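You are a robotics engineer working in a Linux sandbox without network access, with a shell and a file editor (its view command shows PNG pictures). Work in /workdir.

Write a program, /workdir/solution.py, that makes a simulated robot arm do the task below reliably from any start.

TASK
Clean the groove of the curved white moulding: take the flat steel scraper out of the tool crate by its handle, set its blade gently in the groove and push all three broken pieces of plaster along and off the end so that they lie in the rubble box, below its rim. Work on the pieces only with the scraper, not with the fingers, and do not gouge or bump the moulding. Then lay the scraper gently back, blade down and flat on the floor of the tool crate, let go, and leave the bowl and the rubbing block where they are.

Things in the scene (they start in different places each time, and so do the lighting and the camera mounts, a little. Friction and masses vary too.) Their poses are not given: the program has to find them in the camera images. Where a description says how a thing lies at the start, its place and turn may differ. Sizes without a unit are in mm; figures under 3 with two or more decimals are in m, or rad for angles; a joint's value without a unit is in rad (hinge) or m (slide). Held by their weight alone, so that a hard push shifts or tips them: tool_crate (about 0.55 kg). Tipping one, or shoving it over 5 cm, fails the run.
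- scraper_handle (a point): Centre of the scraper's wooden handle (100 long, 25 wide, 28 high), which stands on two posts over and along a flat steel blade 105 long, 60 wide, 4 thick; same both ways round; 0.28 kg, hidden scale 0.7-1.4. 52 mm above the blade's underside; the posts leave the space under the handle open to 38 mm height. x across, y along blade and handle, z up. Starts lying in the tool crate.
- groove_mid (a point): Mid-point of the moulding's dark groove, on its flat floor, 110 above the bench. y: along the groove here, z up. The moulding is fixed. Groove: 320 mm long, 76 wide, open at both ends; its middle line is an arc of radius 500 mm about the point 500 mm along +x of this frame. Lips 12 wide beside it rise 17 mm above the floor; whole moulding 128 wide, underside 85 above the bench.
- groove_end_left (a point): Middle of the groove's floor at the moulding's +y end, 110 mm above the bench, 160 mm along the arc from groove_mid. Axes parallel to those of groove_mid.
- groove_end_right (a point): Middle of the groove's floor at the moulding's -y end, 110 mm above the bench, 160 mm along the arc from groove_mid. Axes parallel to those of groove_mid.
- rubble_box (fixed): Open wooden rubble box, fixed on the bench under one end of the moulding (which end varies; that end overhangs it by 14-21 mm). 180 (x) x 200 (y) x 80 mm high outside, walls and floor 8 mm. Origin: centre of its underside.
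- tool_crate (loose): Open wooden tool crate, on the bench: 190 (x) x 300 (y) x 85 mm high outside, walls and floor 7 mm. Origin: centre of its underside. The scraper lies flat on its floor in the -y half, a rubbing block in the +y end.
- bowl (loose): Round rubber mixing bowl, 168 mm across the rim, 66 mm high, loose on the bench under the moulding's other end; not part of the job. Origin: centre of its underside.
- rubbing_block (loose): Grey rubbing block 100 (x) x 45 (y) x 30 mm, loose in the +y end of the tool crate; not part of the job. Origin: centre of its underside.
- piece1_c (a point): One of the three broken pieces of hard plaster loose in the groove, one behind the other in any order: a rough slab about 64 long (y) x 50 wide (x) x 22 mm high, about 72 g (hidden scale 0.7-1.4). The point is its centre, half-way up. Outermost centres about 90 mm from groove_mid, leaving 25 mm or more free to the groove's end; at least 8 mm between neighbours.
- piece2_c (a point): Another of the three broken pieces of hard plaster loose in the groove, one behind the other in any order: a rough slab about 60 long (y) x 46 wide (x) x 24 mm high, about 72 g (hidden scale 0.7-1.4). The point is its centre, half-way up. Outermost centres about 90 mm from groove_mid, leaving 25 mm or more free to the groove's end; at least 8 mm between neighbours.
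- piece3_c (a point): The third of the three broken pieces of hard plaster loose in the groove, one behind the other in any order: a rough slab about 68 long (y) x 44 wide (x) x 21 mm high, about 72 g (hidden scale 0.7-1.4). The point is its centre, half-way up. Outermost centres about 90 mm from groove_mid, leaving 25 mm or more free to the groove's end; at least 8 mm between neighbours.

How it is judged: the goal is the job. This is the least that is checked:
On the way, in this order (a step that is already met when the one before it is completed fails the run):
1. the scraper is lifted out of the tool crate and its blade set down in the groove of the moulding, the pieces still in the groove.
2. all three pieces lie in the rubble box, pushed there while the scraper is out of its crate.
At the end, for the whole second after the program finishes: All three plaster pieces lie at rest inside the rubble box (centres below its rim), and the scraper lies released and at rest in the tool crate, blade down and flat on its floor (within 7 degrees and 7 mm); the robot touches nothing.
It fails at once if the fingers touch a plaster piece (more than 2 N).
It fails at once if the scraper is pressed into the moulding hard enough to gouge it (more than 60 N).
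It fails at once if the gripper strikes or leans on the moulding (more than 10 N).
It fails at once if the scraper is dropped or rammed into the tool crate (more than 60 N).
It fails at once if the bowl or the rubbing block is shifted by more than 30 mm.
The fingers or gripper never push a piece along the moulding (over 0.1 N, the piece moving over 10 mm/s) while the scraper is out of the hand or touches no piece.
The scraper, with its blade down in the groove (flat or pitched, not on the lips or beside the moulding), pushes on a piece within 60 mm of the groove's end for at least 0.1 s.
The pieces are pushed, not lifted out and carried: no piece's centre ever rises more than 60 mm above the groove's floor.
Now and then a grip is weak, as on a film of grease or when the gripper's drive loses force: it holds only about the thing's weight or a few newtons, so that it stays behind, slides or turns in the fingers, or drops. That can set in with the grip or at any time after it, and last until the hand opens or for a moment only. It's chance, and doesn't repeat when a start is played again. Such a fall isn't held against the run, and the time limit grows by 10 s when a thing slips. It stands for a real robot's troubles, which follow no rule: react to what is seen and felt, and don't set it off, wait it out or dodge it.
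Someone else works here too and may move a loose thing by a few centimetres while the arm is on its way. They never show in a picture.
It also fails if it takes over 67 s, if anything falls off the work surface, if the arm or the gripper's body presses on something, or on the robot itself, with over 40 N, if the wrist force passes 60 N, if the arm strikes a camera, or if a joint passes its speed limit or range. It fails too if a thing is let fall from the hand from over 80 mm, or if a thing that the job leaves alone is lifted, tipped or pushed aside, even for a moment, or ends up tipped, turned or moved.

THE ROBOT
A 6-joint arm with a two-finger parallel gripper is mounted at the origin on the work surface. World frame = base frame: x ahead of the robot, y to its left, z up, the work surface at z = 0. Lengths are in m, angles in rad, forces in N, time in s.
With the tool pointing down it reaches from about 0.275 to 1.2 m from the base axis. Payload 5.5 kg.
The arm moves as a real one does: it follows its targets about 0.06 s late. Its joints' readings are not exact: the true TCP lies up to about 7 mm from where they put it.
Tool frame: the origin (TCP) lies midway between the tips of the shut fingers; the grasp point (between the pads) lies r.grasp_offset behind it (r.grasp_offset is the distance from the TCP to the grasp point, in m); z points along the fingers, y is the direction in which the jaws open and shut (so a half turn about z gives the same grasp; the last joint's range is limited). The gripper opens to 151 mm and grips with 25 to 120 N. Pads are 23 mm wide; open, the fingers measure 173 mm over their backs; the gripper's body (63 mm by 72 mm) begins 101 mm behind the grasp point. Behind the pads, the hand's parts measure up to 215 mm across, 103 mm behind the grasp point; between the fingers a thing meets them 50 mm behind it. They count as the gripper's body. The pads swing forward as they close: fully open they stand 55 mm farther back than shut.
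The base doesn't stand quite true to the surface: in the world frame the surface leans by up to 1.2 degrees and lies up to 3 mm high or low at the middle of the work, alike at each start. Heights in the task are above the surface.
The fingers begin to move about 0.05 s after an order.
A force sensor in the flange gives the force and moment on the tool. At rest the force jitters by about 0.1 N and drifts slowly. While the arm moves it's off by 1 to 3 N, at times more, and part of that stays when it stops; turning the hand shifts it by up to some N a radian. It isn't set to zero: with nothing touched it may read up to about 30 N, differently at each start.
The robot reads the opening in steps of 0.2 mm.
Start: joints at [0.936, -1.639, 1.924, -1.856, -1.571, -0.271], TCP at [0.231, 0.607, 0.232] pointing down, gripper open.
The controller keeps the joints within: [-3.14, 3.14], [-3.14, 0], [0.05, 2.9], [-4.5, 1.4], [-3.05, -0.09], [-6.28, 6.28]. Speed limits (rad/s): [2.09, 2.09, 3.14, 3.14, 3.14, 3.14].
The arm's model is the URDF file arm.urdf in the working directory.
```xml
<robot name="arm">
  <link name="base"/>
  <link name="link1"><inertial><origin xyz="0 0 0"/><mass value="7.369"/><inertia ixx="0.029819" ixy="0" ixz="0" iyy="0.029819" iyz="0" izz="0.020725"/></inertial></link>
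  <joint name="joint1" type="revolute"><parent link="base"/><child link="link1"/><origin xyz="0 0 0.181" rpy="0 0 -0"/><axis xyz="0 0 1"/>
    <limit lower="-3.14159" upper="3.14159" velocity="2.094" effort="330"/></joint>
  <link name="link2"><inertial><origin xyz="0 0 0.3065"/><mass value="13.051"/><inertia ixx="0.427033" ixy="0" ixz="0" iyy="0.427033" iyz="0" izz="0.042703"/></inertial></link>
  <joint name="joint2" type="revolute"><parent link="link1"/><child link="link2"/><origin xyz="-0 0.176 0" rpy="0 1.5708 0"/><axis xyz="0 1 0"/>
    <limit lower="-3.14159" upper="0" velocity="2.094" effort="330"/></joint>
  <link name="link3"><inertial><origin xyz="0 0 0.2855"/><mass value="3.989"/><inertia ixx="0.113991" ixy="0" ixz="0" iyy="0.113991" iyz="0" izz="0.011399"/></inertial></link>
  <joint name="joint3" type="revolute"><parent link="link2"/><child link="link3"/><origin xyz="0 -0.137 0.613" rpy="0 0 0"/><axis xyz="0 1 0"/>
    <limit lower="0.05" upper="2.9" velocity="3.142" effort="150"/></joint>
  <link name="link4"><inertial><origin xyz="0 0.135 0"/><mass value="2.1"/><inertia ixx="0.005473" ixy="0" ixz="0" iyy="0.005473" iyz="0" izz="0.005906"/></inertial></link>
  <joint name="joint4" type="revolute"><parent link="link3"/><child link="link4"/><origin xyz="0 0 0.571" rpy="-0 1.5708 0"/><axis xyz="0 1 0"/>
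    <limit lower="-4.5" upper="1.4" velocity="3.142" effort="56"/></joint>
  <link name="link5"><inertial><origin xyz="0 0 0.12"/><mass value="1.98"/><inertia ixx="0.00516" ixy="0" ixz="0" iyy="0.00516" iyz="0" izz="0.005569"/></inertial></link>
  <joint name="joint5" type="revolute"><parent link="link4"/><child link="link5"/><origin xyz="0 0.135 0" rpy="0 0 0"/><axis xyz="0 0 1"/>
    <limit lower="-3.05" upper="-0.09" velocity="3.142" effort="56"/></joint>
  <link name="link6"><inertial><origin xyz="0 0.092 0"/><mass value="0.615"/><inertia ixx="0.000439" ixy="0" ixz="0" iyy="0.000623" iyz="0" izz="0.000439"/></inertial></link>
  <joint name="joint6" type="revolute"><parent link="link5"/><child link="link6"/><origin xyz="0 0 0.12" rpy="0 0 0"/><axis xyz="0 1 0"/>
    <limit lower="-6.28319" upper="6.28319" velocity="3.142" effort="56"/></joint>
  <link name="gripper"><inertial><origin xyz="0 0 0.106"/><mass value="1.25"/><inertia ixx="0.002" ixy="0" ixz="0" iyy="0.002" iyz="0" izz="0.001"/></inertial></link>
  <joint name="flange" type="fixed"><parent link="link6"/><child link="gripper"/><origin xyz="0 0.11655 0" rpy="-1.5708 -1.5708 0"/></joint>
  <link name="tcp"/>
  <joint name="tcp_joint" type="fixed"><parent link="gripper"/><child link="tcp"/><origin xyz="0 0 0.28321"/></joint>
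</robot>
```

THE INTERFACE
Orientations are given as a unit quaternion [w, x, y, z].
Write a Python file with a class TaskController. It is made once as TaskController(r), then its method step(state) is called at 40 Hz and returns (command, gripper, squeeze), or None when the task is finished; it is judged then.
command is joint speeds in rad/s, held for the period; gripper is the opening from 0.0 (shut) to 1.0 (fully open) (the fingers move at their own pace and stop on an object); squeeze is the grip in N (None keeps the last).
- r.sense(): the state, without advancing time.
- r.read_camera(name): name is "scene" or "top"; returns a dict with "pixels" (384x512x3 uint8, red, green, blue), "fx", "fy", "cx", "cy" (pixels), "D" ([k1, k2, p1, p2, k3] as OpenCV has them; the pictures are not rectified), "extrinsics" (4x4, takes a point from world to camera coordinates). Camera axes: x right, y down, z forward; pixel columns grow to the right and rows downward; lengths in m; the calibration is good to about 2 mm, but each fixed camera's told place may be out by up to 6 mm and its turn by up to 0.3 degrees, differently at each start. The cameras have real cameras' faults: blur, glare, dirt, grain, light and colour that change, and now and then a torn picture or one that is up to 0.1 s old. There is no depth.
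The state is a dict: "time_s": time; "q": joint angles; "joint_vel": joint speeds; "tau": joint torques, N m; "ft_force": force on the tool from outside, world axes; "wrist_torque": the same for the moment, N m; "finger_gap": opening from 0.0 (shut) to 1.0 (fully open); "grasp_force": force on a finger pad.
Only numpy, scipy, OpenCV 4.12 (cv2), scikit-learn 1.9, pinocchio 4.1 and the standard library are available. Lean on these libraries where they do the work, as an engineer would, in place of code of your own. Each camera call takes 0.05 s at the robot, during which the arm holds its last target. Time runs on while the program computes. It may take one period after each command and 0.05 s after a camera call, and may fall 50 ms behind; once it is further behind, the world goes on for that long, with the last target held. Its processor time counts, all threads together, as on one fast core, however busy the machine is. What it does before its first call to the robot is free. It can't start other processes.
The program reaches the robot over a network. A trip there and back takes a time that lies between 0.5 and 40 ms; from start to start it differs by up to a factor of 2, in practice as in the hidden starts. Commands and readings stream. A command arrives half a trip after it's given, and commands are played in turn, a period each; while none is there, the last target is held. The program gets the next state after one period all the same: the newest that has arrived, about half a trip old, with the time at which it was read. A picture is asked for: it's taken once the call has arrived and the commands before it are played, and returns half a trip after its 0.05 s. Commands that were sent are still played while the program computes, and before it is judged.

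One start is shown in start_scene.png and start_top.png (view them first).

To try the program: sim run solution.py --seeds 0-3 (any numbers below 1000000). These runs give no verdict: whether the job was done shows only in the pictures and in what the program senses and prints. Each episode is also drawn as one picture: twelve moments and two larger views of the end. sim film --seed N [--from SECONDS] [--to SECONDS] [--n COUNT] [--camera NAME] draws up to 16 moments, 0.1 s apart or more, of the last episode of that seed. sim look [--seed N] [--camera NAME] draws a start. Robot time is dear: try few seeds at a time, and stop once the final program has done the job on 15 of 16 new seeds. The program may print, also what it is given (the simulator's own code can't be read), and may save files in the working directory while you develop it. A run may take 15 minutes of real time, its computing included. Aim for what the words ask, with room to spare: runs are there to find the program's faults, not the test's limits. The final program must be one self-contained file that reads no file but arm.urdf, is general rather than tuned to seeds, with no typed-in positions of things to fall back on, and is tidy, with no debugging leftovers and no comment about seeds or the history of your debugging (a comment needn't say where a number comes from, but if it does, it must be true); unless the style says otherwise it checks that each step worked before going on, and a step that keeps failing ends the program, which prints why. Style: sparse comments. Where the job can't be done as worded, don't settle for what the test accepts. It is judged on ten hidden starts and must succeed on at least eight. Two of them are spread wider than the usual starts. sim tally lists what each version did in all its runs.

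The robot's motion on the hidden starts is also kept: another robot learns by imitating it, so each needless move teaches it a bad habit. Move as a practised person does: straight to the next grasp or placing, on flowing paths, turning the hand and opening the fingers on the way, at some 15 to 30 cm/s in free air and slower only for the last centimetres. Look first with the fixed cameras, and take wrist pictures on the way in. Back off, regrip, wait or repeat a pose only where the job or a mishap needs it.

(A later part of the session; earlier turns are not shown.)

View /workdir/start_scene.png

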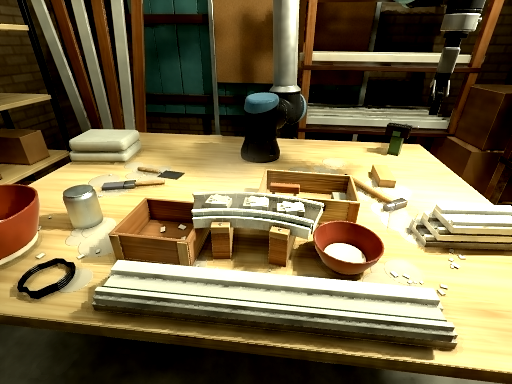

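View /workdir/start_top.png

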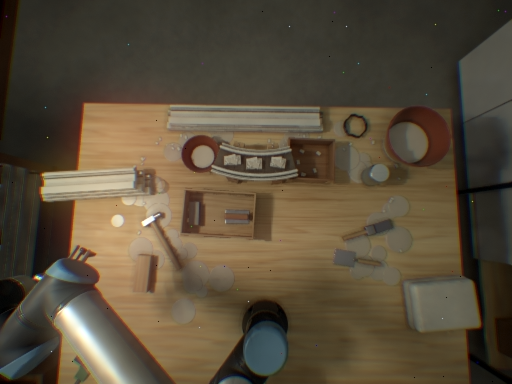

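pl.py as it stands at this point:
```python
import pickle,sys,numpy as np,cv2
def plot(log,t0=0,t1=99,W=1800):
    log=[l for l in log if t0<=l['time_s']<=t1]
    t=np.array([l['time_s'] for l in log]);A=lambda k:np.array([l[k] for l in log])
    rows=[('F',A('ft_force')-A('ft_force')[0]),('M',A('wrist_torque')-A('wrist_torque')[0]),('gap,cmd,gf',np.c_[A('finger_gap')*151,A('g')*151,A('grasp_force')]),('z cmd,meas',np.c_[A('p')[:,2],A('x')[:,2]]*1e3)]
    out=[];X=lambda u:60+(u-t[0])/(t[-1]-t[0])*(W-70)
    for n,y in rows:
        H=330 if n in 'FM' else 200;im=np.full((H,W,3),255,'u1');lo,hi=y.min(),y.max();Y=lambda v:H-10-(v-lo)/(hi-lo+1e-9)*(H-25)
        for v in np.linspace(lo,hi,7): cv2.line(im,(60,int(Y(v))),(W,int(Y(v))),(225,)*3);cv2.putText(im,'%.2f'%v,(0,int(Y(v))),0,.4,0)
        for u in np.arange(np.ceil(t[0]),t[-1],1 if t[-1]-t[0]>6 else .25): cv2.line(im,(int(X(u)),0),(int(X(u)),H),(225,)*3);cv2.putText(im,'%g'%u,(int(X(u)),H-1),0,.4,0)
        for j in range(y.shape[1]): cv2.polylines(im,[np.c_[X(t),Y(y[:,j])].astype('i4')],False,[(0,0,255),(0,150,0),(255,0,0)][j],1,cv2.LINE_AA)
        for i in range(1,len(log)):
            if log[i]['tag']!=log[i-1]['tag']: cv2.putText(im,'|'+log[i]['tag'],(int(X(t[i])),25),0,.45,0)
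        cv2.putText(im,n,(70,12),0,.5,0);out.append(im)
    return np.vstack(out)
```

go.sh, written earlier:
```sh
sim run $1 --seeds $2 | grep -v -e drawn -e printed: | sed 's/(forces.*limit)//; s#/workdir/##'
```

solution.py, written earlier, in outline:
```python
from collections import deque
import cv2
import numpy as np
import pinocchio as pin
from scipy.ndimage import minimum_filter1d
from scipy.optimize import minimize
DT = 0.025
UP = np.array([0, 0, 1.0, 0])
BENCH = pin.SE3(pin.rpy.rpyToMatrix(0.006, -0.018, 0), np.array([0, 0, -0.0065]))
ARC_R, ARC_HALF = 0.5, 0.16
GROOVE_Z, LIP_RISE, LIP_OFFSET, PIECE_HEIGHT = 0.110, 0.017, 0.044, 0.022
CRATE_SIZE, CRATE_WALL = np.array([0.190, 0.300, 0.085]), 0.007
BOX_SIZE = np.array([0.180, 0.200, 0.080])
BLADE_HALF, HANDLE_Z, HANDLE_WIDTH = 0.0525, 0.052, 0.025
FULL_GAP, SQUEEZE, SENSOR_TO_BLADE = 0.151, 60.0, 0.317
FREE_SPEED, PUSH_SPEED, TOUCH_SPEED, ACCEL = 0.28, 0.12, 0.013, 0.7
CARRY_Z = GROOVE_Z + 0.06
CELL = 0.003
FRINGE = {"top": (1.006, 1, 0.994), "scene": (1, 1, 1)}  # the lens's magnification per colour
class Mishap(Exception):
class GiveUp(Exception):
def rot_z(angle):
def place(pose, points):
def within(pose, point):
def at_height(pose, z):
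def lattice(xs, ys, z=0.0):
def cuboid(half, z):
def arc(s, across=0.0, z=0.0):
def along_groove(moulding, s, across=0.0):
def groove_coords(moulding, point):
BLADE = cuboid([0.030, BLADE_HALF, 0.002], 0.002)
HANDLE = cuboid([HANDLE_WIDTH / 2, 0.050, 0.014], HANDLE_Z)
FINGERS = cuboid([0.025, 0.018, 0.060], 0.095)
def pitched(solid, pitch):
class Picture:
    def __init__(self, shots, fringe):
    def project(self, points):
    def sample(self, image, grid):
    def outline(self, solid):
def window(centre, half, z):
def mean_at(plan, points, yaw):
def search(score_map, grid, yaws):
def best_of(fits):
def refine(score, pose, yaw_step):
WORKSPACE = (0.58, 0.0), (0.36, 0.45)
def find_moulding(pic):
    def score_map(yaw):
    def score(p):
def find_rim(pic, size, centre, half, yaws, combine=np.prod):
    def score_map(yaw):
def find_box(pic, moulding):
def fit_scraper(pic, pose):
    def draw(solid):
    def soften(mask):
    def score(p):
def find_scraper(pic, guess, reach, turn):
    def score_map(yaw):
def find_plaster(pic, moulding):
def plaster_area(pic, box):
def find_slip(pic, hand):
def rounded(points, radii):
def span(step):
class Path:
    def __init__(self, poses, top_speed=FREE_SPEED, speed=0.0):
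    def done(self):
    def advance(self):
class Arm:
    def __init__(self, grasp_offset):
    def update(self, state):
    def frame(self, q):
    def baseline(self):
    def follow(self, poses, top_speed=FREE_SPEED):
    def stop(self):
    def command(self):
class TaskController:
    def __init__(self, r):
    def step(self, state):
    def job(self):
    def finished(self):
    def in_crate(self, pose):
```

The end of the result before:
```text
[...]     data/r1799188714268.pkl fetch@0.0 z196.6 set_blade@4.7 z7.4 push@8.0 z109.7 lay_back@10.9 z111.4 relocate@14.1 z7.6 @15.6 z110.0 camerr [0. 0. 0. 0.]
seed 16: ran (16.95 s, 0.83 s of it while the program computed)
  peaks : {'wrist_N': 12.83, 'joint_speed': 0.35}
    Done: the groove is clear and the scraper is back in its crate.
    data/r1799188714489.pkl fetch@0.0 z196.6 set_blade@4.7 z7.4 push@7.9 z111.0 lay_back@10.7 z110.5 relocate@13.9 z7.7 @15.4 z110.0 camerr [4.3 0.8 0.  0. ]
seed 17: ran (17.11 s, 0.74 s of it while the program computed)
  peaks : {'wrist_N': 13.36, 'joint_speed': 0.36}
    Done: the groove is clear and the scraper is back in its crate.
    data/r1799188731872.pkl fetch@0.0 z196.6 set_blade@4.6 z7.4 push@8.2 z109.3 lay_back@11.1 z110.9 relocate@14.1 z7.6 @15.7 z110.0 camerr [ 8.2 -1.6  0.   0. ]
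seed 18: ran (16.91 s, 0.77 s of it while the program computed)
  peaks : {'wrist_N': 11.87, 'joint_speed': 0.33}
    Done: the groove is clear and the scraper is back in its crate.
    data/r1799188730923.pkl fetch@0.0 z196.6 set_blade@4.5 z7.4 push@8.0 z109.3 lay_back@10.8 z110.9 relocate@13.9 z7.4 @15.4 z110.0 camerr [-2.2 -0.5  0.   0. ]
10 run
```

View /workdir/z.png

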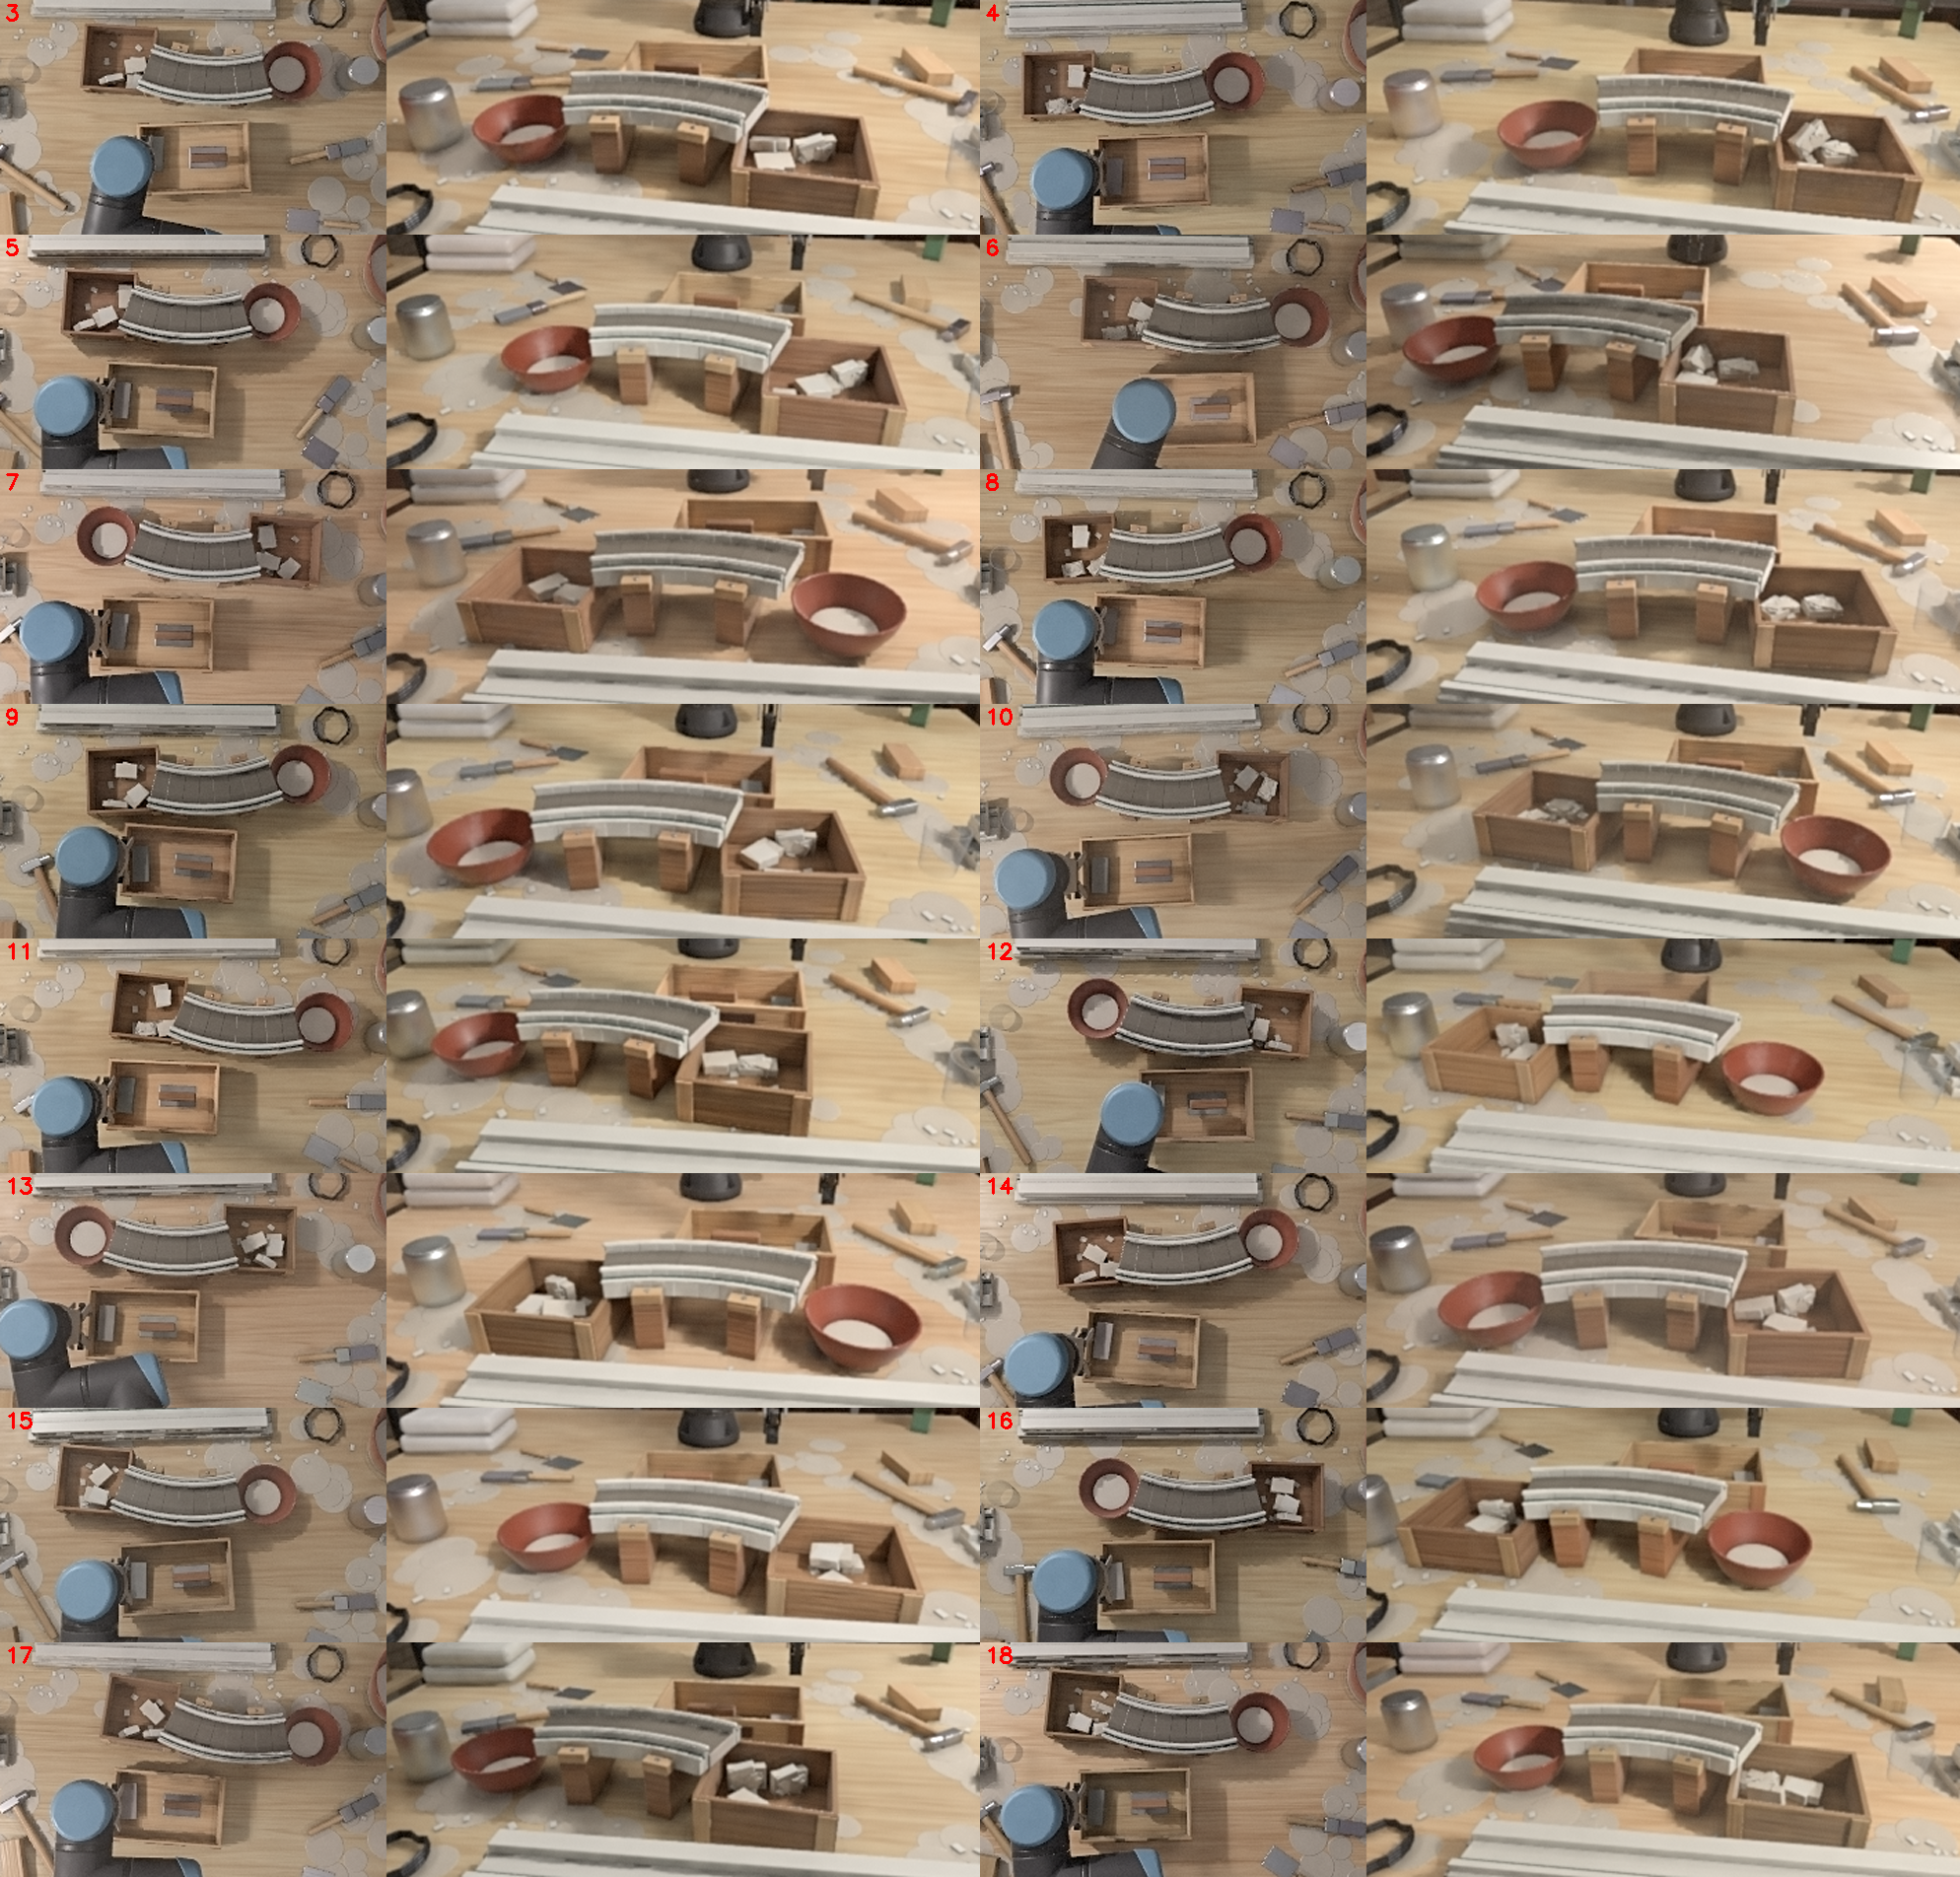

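```bash
cd /workdir; cat > t3.py <<'E'
from pl import *;import glob
from solution import *
np.set_printoptions(precision=3,suppress=True,linewidth=200)
L=lambda n:pickle.load(open(f'data/r{n}.pkl','rb'))
a,b,c=L(1799188725584),L(1799188737430),L(1799188652201)
cv2.imwrite('z.png',np.vstack([np.hstack([plot(a[0],4,9,950),plot(b[0],4,6,950)]),np.hstack([plot(c[0],6.5,9,950),plot(a[0],17,21,950)])]))
for f in sorted(glob.glob('data/r*.pkl')):
    log,pics,info=pickle.load(open(f,'rb'))
    sc=[l['sc'] for l in log if l['sc'] is not None and l['time_s']<5]
    P=lambda q:Picture([k[4] for k in q],FRINGE['top'])
    p0,p1,p2=P(pics[:3]),P(pics[4:5]),P(pics[-3:]);m=info['moulding'];k=info['towards_box']
    c2=find_rim(p2,CRATE_SIZE,info['crate'],(.16,.21),info['crate'][3]+np.arange(-.12,.13,.04),np.mean)
    d=[l for l in log if l['sub']=='set_blade.feel_down' and .112<l['x'][2]<.14]
    M=np.array([l['wrist_torque'] for l in d])
    print(f[-10:],(sc[-1]-sc[0])*1e3,[round((k*find_plaster(p,m)).min(),3).item() for p in(p0,p1)],round(c2[0],2),(c2[1]-info['crate'])*1e3,'graze',np.abs(np.diff(M,axis=0)).max(0),'give',[l['give'] for l in log if l['tag']=='push'][-1][:3]*1e3)
E
python3 t3.py; sim film --seed 14 --from 6.5 --to 8 --n 8
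```

View /workdir/z.png

```text
651968.pkl [0. 0. 0. 0.] [-0.12, -0.12] 0.75 [-1.  0.  0.  0.] graze [0.057 0.034 0.018] give [-0.091 -0.029  0.925]
652201.pkl [0. 0. 0. 0.] [-0.12, -0.12] 0.65 [2. 3. 0. 0.] graze [0.106 0.063 0.02 ] give [-0.066 -0.024  0.98 ]
652202.pkl [0. 0. 0. 0.] [-0.12, -0.12] 0.64 [-1. -3.  0.  0.] graze [0.011 0.017 0.009] give [-0.236 -0.09   0.985]
653158.pkl [0. 0. 0. 0.] [-0.118, -0.118] 0.7 [2. 0. 0. 0.] graze [0.018 0.013 0.01 ] give [-0.195 -0.063  1.154]
665515.pkl [0. 0. 0. 0.] [-0.122, -0.124] 0.81 [-1.  0.  0. 40.] graze [0.015 0.012 0.013] give [-0.14  -0.067  1.005]
665790.pkl [0. 0. 0. 0.] [-0.12, -0.12] 0.75 [8. 3. 0. 0.] graze [0.023 0.027 0.012] give [-0.274  0.125 -1.184]
696097.pkl [0. 0. 0. 0.] [-0.126, -0.126] 0.6 [-1.  0.  0.  0.] graze [0.051 0.021 0.021] give [-0.131  0.065 -1.008]
696500.pkl [0. 0. 0. 0.] [-0.118, -0.12] 0.68 [-1.  6.  0.  0.] graze [0.015 0.016 0.013] give [-0.194 -0.088  1.057]
696750.pkl [0. 0. 0. 0.] [-0.116, -0.118] 0.6 [-7. -3.  0.  0.] graze [0.014 0.013 0.008] give [-0.106 -0.027  0.965]
697196.pkl [0. 0. 0. 0.] [-0.118, -0.118] 0.73 [ 2.  3.  0. 40.] graze [0.024 0.017 0.018] give [-0.192  0.092 -1.095]
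714268.pkl [0. 0. 0. 0.] [-0.126, -0.126] 0.77 [-1.  0.  0.  0.] graze [0.015 0.018 0.013] give [-0.24  -0.066  1.148]
714489.pkl [0. 0. 0. 0.] [-0.122, -0.122] 0.81 [-1.  0.  0.  0.] graze [0.025 0.023 0.017] give [-0.233  0.101 -1.008]
725584.pkl [0. 0. 0. 0.] [-0.124, -0.124] 0.71 [ 2.  0.  0. 40.] graze [0.198 0.25  0.018] give [4.267 0.484 0.685]
730923.pkl [0. 0. 0. 0.] [-0.116, -0.116] 0.72 [-7.  0.  0. 40.] graze [0.018 0.015 0.02 ] give [-0.315 -0.084  1.046]
731872.pkl [0. 0. 0. 0.] [-0.122, -0.12] 0.75 [-1.  0.  0.  0.] graze [0.022 0.034 0.017] give [-0.212 -0.053  1.013]
737430.pkl [0. 0. 0. 0.] [-0.126, -0.126] 0.67 [5. 0. 0. 0.] graze [0.02  0.012 0.017] give [-0.121  0.057 -1.12 ]
picture: /workdir/pics/part_0_14.png
```

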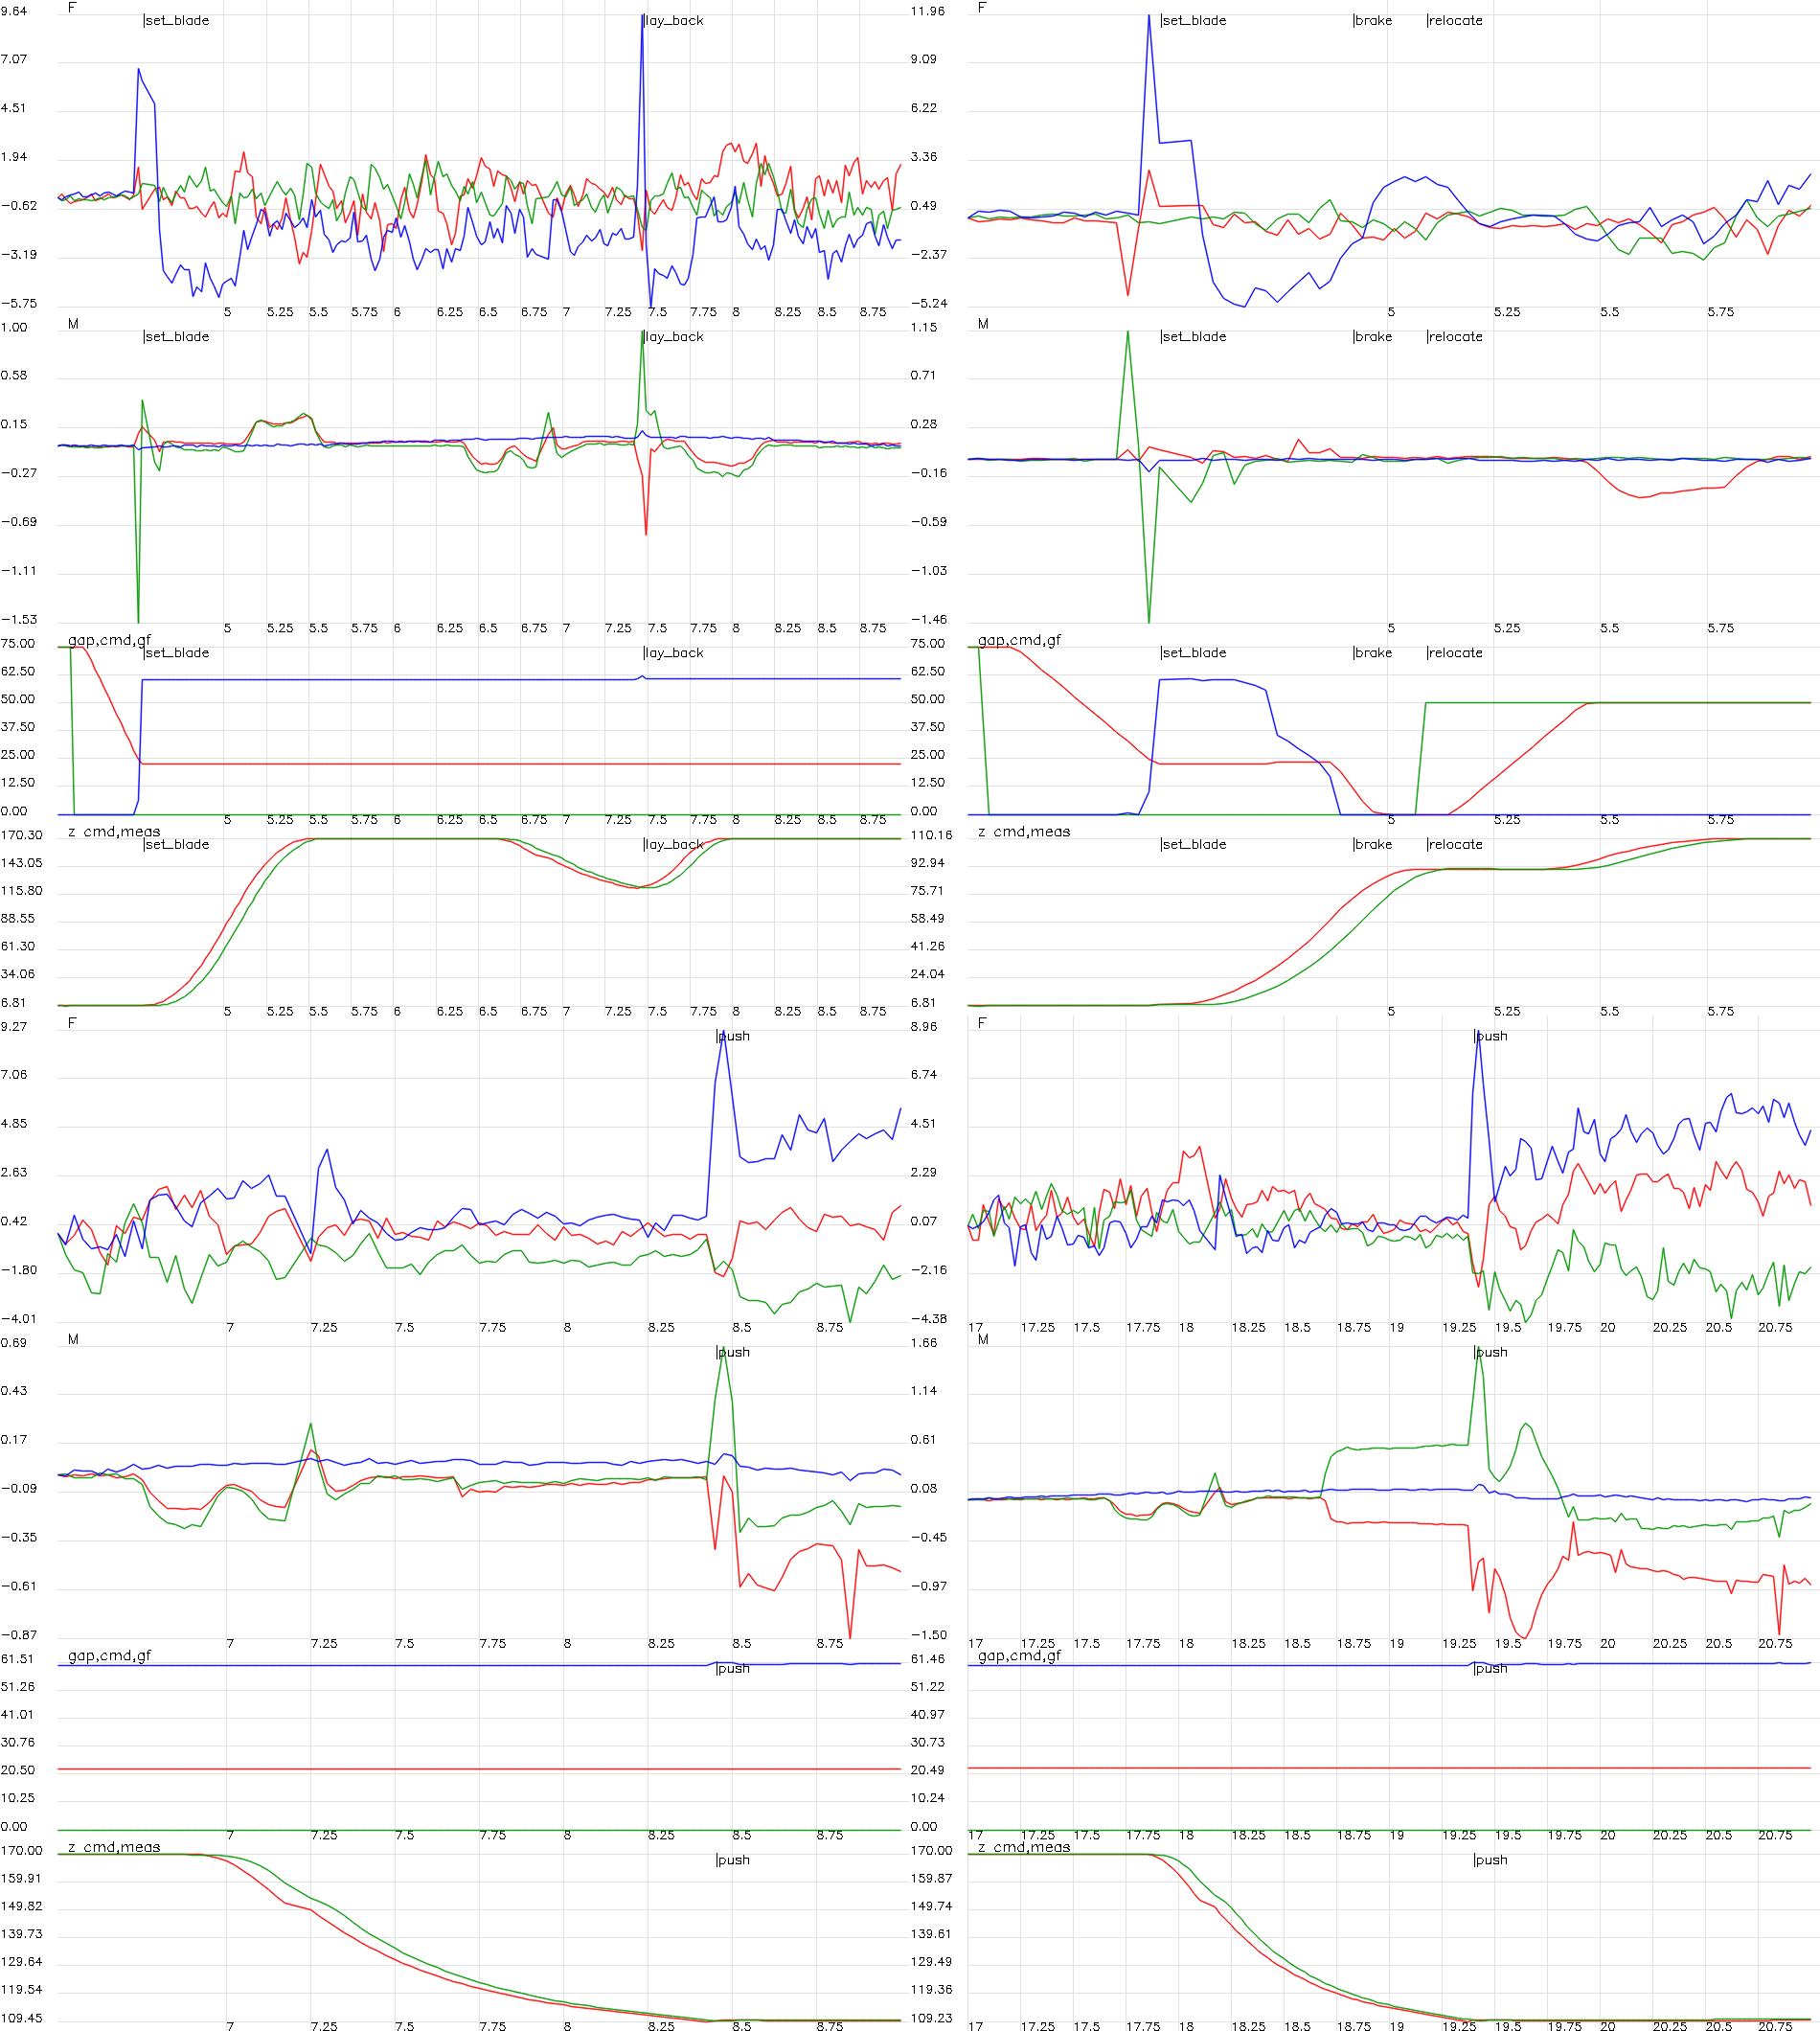

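```bash
cd /workdir; cat > t4.py <<'E'
from pl import *;import glob
from solution import *
np.set_printoptions(precision=2,suppress=True,linewidth=200)
log,pics,info=pickle.load(open('data/r1799188725584.pkl','rb'))
m0=[l for l in log if l['sub']=='set_blade.feel_down' and l['time_s']>18.4][0]['wrist_torque']
for l in [l for l in log if l['tag']=='push'][::6]: print(np.array(groove_coords(info['moulding'],l['p']))*1e3,(l['wrist_torque']-m0)@rot_z(l['p'][3]),l['give']*1e3)
o=[]
for f in sorted(glob.glob('data/r*.pkl')):
    log,pics,info=pickle.load(open(f,'rb'))
    q=[k for k in pics if k[3]=='scene'][0];p=Picture([q[4]],(1,1,1))
    im=cv2.resize(q[4]['pixels'][...,::-1],None,fx=4,fy=4,interpolation=cv2.INTER_CUBIC)
    for s in(BLADE,HANDLE,cuboid([.022,.0115,.02],.054)): cv2.polylines(im,[np.int32(p.outline(place(q[2],s))*4+2)],True,(0,255,0),1)
    u,v=np.int32(p.project(q[2][:3])*4);c=im[v-330:v+90,u-200:u+200].copy();cv2.putText(c,f[-10:-4],(5,20),0,.7,(0,0,255),2);o.append(c)
    g=[i for i,l in enumerate(log) if l['sub']=='fetch.grasp'];g=[i for i in g if i<g[0]+40]
    M=np.array([l['wrist_torque'] for l in log]);R=rot_z(log[g[0]]['p'][3])
    print(f[-10:],((M[g[-1]+8:g[-1]+20].mean(0)-M[g[0]+2:g[0]+10].mean(0))@R)[:2]/2.75*1e3,'dyaw',round(q[2][3]-log[g[0]]['p'][3],2))
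cv2.imwrite('z.png',np.vstack([np.hstack(o[i:i+4]) for i in range(0,16,4)]))
E
python3 t4.py
```

View /workdir/z.png

```text
[-188.08    1.4 ] [-0.44  1.37  0.  ] [0. 0. 0. 0.]
[-176.8    1.1] [-0.84  0.66 -0.03] [-0.27 -0.13 -0.    0.  ]
[-159.53    0.86] [-0.89  1.03 -0.09] [-0.49 -0.23 -0.07  0.  ]
[-142.27    0.91] [-0.71  0.03 -0.05] [-0.44 -0.22 -0.15  0.  ]
[-124.99    1.26] [-0.64 -0.04 -0.05] [-0.12 -0.09 -0.15  0.  ]
[-107.7     1.59] [-0.78 -0.02 -0.06] [ 0.2   0.01 -0.15  0.  ]
[-90.4    2.04] [-0.85 -0.13 -0.1 ] [ 0.63  0.14 -0.17  0.  ]
[-73.09   2.49] [-0.91 -0.13 -0.1 ] [ 1.06  0.25 -0.16  0.  ]
[-55.75   2.94] [-0.94 -0.12 -0.11] [ 1.5   0.35 -0.13  0.  ]
[-38.41   3.38] [-0.94 -0.12 -0.09] [ 1.94  0.43 -0.07  0.  ]
[-21.04   3.8 ] [-0.95 -0.07 -0.09] [2.35 0.49 0.   0.  ]
[-3.67  4.05] [-0.98  0.03 -0.08] [2.61 0.52 0.04 0.  ]
[13.72  4.31] [-0.98 -0.03 -0.1 ] [2.88 0.54 0.11 0.  ]
[31.11  4.55] [-0.9  -0.   -0.09] [3.14 0.56 0.21 0.  ]
[48.51  4.79] [-0.9  -0.03 -0.1 ] [3.4  0.56 0.29 0.  ]
[65.92  4.98] [-0.9   0.   -0.11] [3.61 0.55 0.36 0.  ]
[83.33  5.12] [-0.86  0.01 -0.1 ] [3.77 0.54 0.48 0.  ]
[100.75   5.25] [-0.78  0.03 -0.11] [3.93 0.53 0.54 0.  ]
[114.72   5.4 ] [-0.44 -0.01 -0.12] [4.11 0.51 0.62 0.  ]
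[116.61   5.55] [-0.64  0.03 -0.13] [4.27 0.48 0.68 0.  ]
651968.pkl [ 14.94 -15.37] dyaw 0.41
652201.pkl [ 5.17 -4.21] dyaw 0.29
652202.pkl [12.9  -1.28] dyaw 0.52
653158.pkl [-0.08 -5.1 ] dyaw 0.05
665515.pkl [ 5.45 -5.46] dyaw 0.3
665790.pkl [ 5.08 -4.05] dyaw -0.26
696097.pkl [18.71 -1.57] dyaw -0.27
696500.pkl [17.14 -7.85] dyaw 0.31
696750.pkl [ 3.5  -4.49] dyaw 0.07
697196.pkl [21.35 -0.88] dyaw -0.52
714268.pkl [ 3.42 -0.84] dyaw 0.39
714489.pkl [ 9.87 -0.88] dyaw -0.58
725584.pkl [ 9.47 -9.79] dyaw 0.36
730923.pkl [ 9.77 -7.15] dyaw 0.04
731872.pkl [10.53  0.61] dyaw 0.44
737430.pkl [14.05  0.29] dyaw -0.42
```

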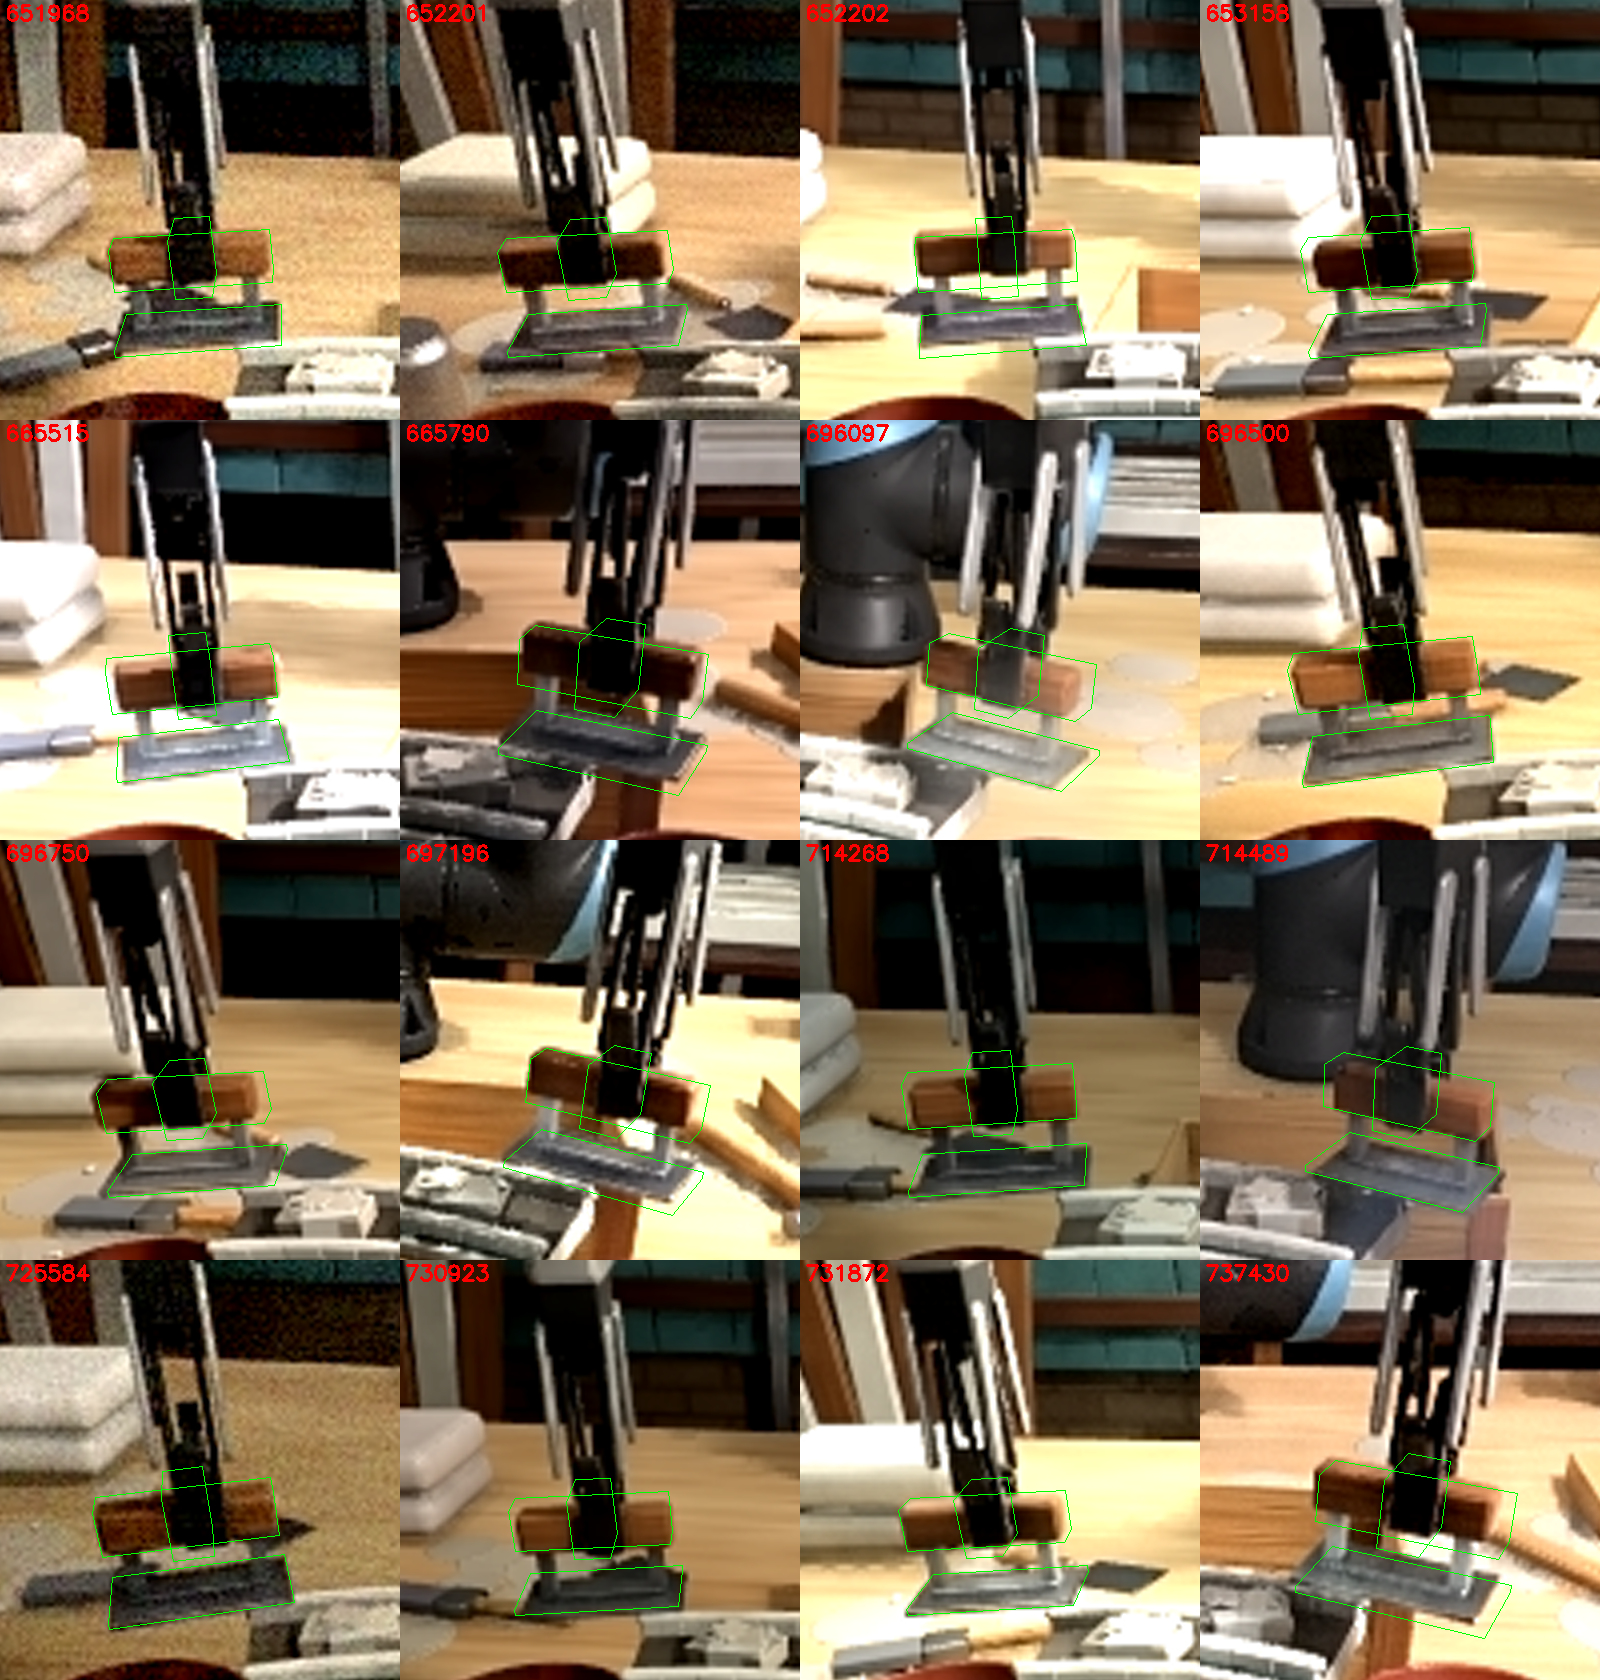

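```bash
cd /workdir; mkdir -p data/v1; mv data/r*.pkl data/v1; cat solution.py wrap.txt > probe.py; cat >> probe.py <<'E'
_Dev=TaskController
class TaskController(_Dev):
    def feel(s):
        arm=s.arm;c=arm.pose.copy();c[2]=.113;R=rot_z(c[3]);o=[]
        for k in(1,-1):
            arm.follow(np.linspace(arm.pose,c,20));yield from s.travel();yield from s.wait(.3);m=arm.wrench[3:].copy()
            arm.follow(np.linspace(c,c+k*.016*np.r_[R[:,0],0],20),.015)
            while not arm.path.done and abs((arm.wrench[3:]-m)@R[:,1])<.3: yield
            o.append((arm.position-c[:3])@R[:,0]*1e3);s.recoil()
        arm.follow(np.linspace(arm.pose,c,20));yield from s.travel()
        print('room',np.round(o,1),'centre %.1f'%np.mean(o))
    def job(s):
        s.survey();yield from s.fetch()
        try: yield from s.set_blade()
        except Mishap as e: print(e);return
        print('box',s.towards_box)
        yield from s.feel()
        s.arm.follow(np.array([s.blade_pose(t)+UP*.003 for t in np.linspace(s.tip,.06,100)]),.12);yield from s.travel()
        yield from s.feel()
E
sh go.sh probe.py 5-10
```

```text
seed 5: ran (15.62 s, 0.76 s of it while the program computed)
  peaks : {'wrist_N': 10.54, 'joint_speed': 0.36}
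    box 1.0
    room [ 5.4 -9.2] centre -1.9
    room [ 6.9 -7. ] centre -0.0
    data/r1799214522103.pkl fetch@0.0 z196.6 set_blade@4.7 z7.4 feel@8.1 z110.2 travel@10.4 z113.0 feel@12.3 z113.0 @14.3 z113.0 camerr [0. 0. 0. 0.]
seed 6: ran (15.92 s, 0.76 s of it while the program computed)
  peaks : {'wrist_N': 10.53, 'joint_speed': 0.38}
    box 1.0
    room [ 6.2 -7.6] centre -0.7
    room [ 9.9 -3.5] centre 3.2
    data/r1799214522760.pkl fetch@0.0 z196.6 set_blade@5.2 z7.4 feel@8.5 z110.2 travel@10.7 z113.0 feel@12.6 z113.0 @14.6 z113.0 camerr [-2.3 -0.1  0.   0. ]
seed 7: ran (15.17 s, 0.79 s of it while the program computed)
  peaks : {'wrist_N': 12.78, 'joint_speed': 0.34}
    box -1.0
    room [14.1 -0.3] centre 6.9
    room [ 9.2 -4.3] centre 2.4
    data/r1799214522641.pkl fetch@0.0 z196.6 set_blade@4.6 z7.4 feel@7.8 z111.4 travel@9.9 z113.0 feel@11.8 z113.0 @13.9 z113.0 camerr [0. 0. 0. 0.]
seed 8: ran (14.77 s, 0.74 s of it while the program computed)
  peaks : {'wrist_N': 13.96, 'joint_speed': 0.34}
    box 1.0
    room [ 6.9 -7.7] centre -0.4
    room [ 0.2 -5. ] centre -2.4
    data/r1799214524721.pkl fetch@0.0 z196.6 set_blade@4.6 z7.4 feel@8.0 z110.5 travel@10.2 z113.0 feel@12.2 z113.0 @13.5 z113.0 camerr [0. 0. 0. 0.]
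seed 9: ran (15.67 s, 0.72 s of it while the program computed)
  peaks : {'wrist_N': 12.06, 'joint_speed': 0.33}
    box 1.0
    room [  3.6 -11. ] centre -3.7
    room [ 7.2 -6.6] centre 0.3
    data/r1799214539456.pkl fetch@0.0 z196.6 set_blade@4.7 z7.4 feel@8.2 z110.0 travel@10.4 z113.0 feel@12.3 z113.0 @14.4 z113.0 camerr [-6.3 -0.8  0.   0. ]
seed 10: ran (15.12 s, 0.78 s of it while the program computed)
  peaks : {'wrist_N': 13.56, 'joint_speed': 0.34}
    box -1.0
    room [14.  -0.4] centre 6.8
    room [ 9.  -4.5] centre 2.3
    data/r1799214539008.pkl fetch@0.0 z196.6 set_blade@4.5 z7.4 feel@7.8 z111.7 travel@9.9 z113.0 feel@11.8 z113.0 @13.8 z113.0 camerr [2.3 0.2 0.  0. ]
6 run
```

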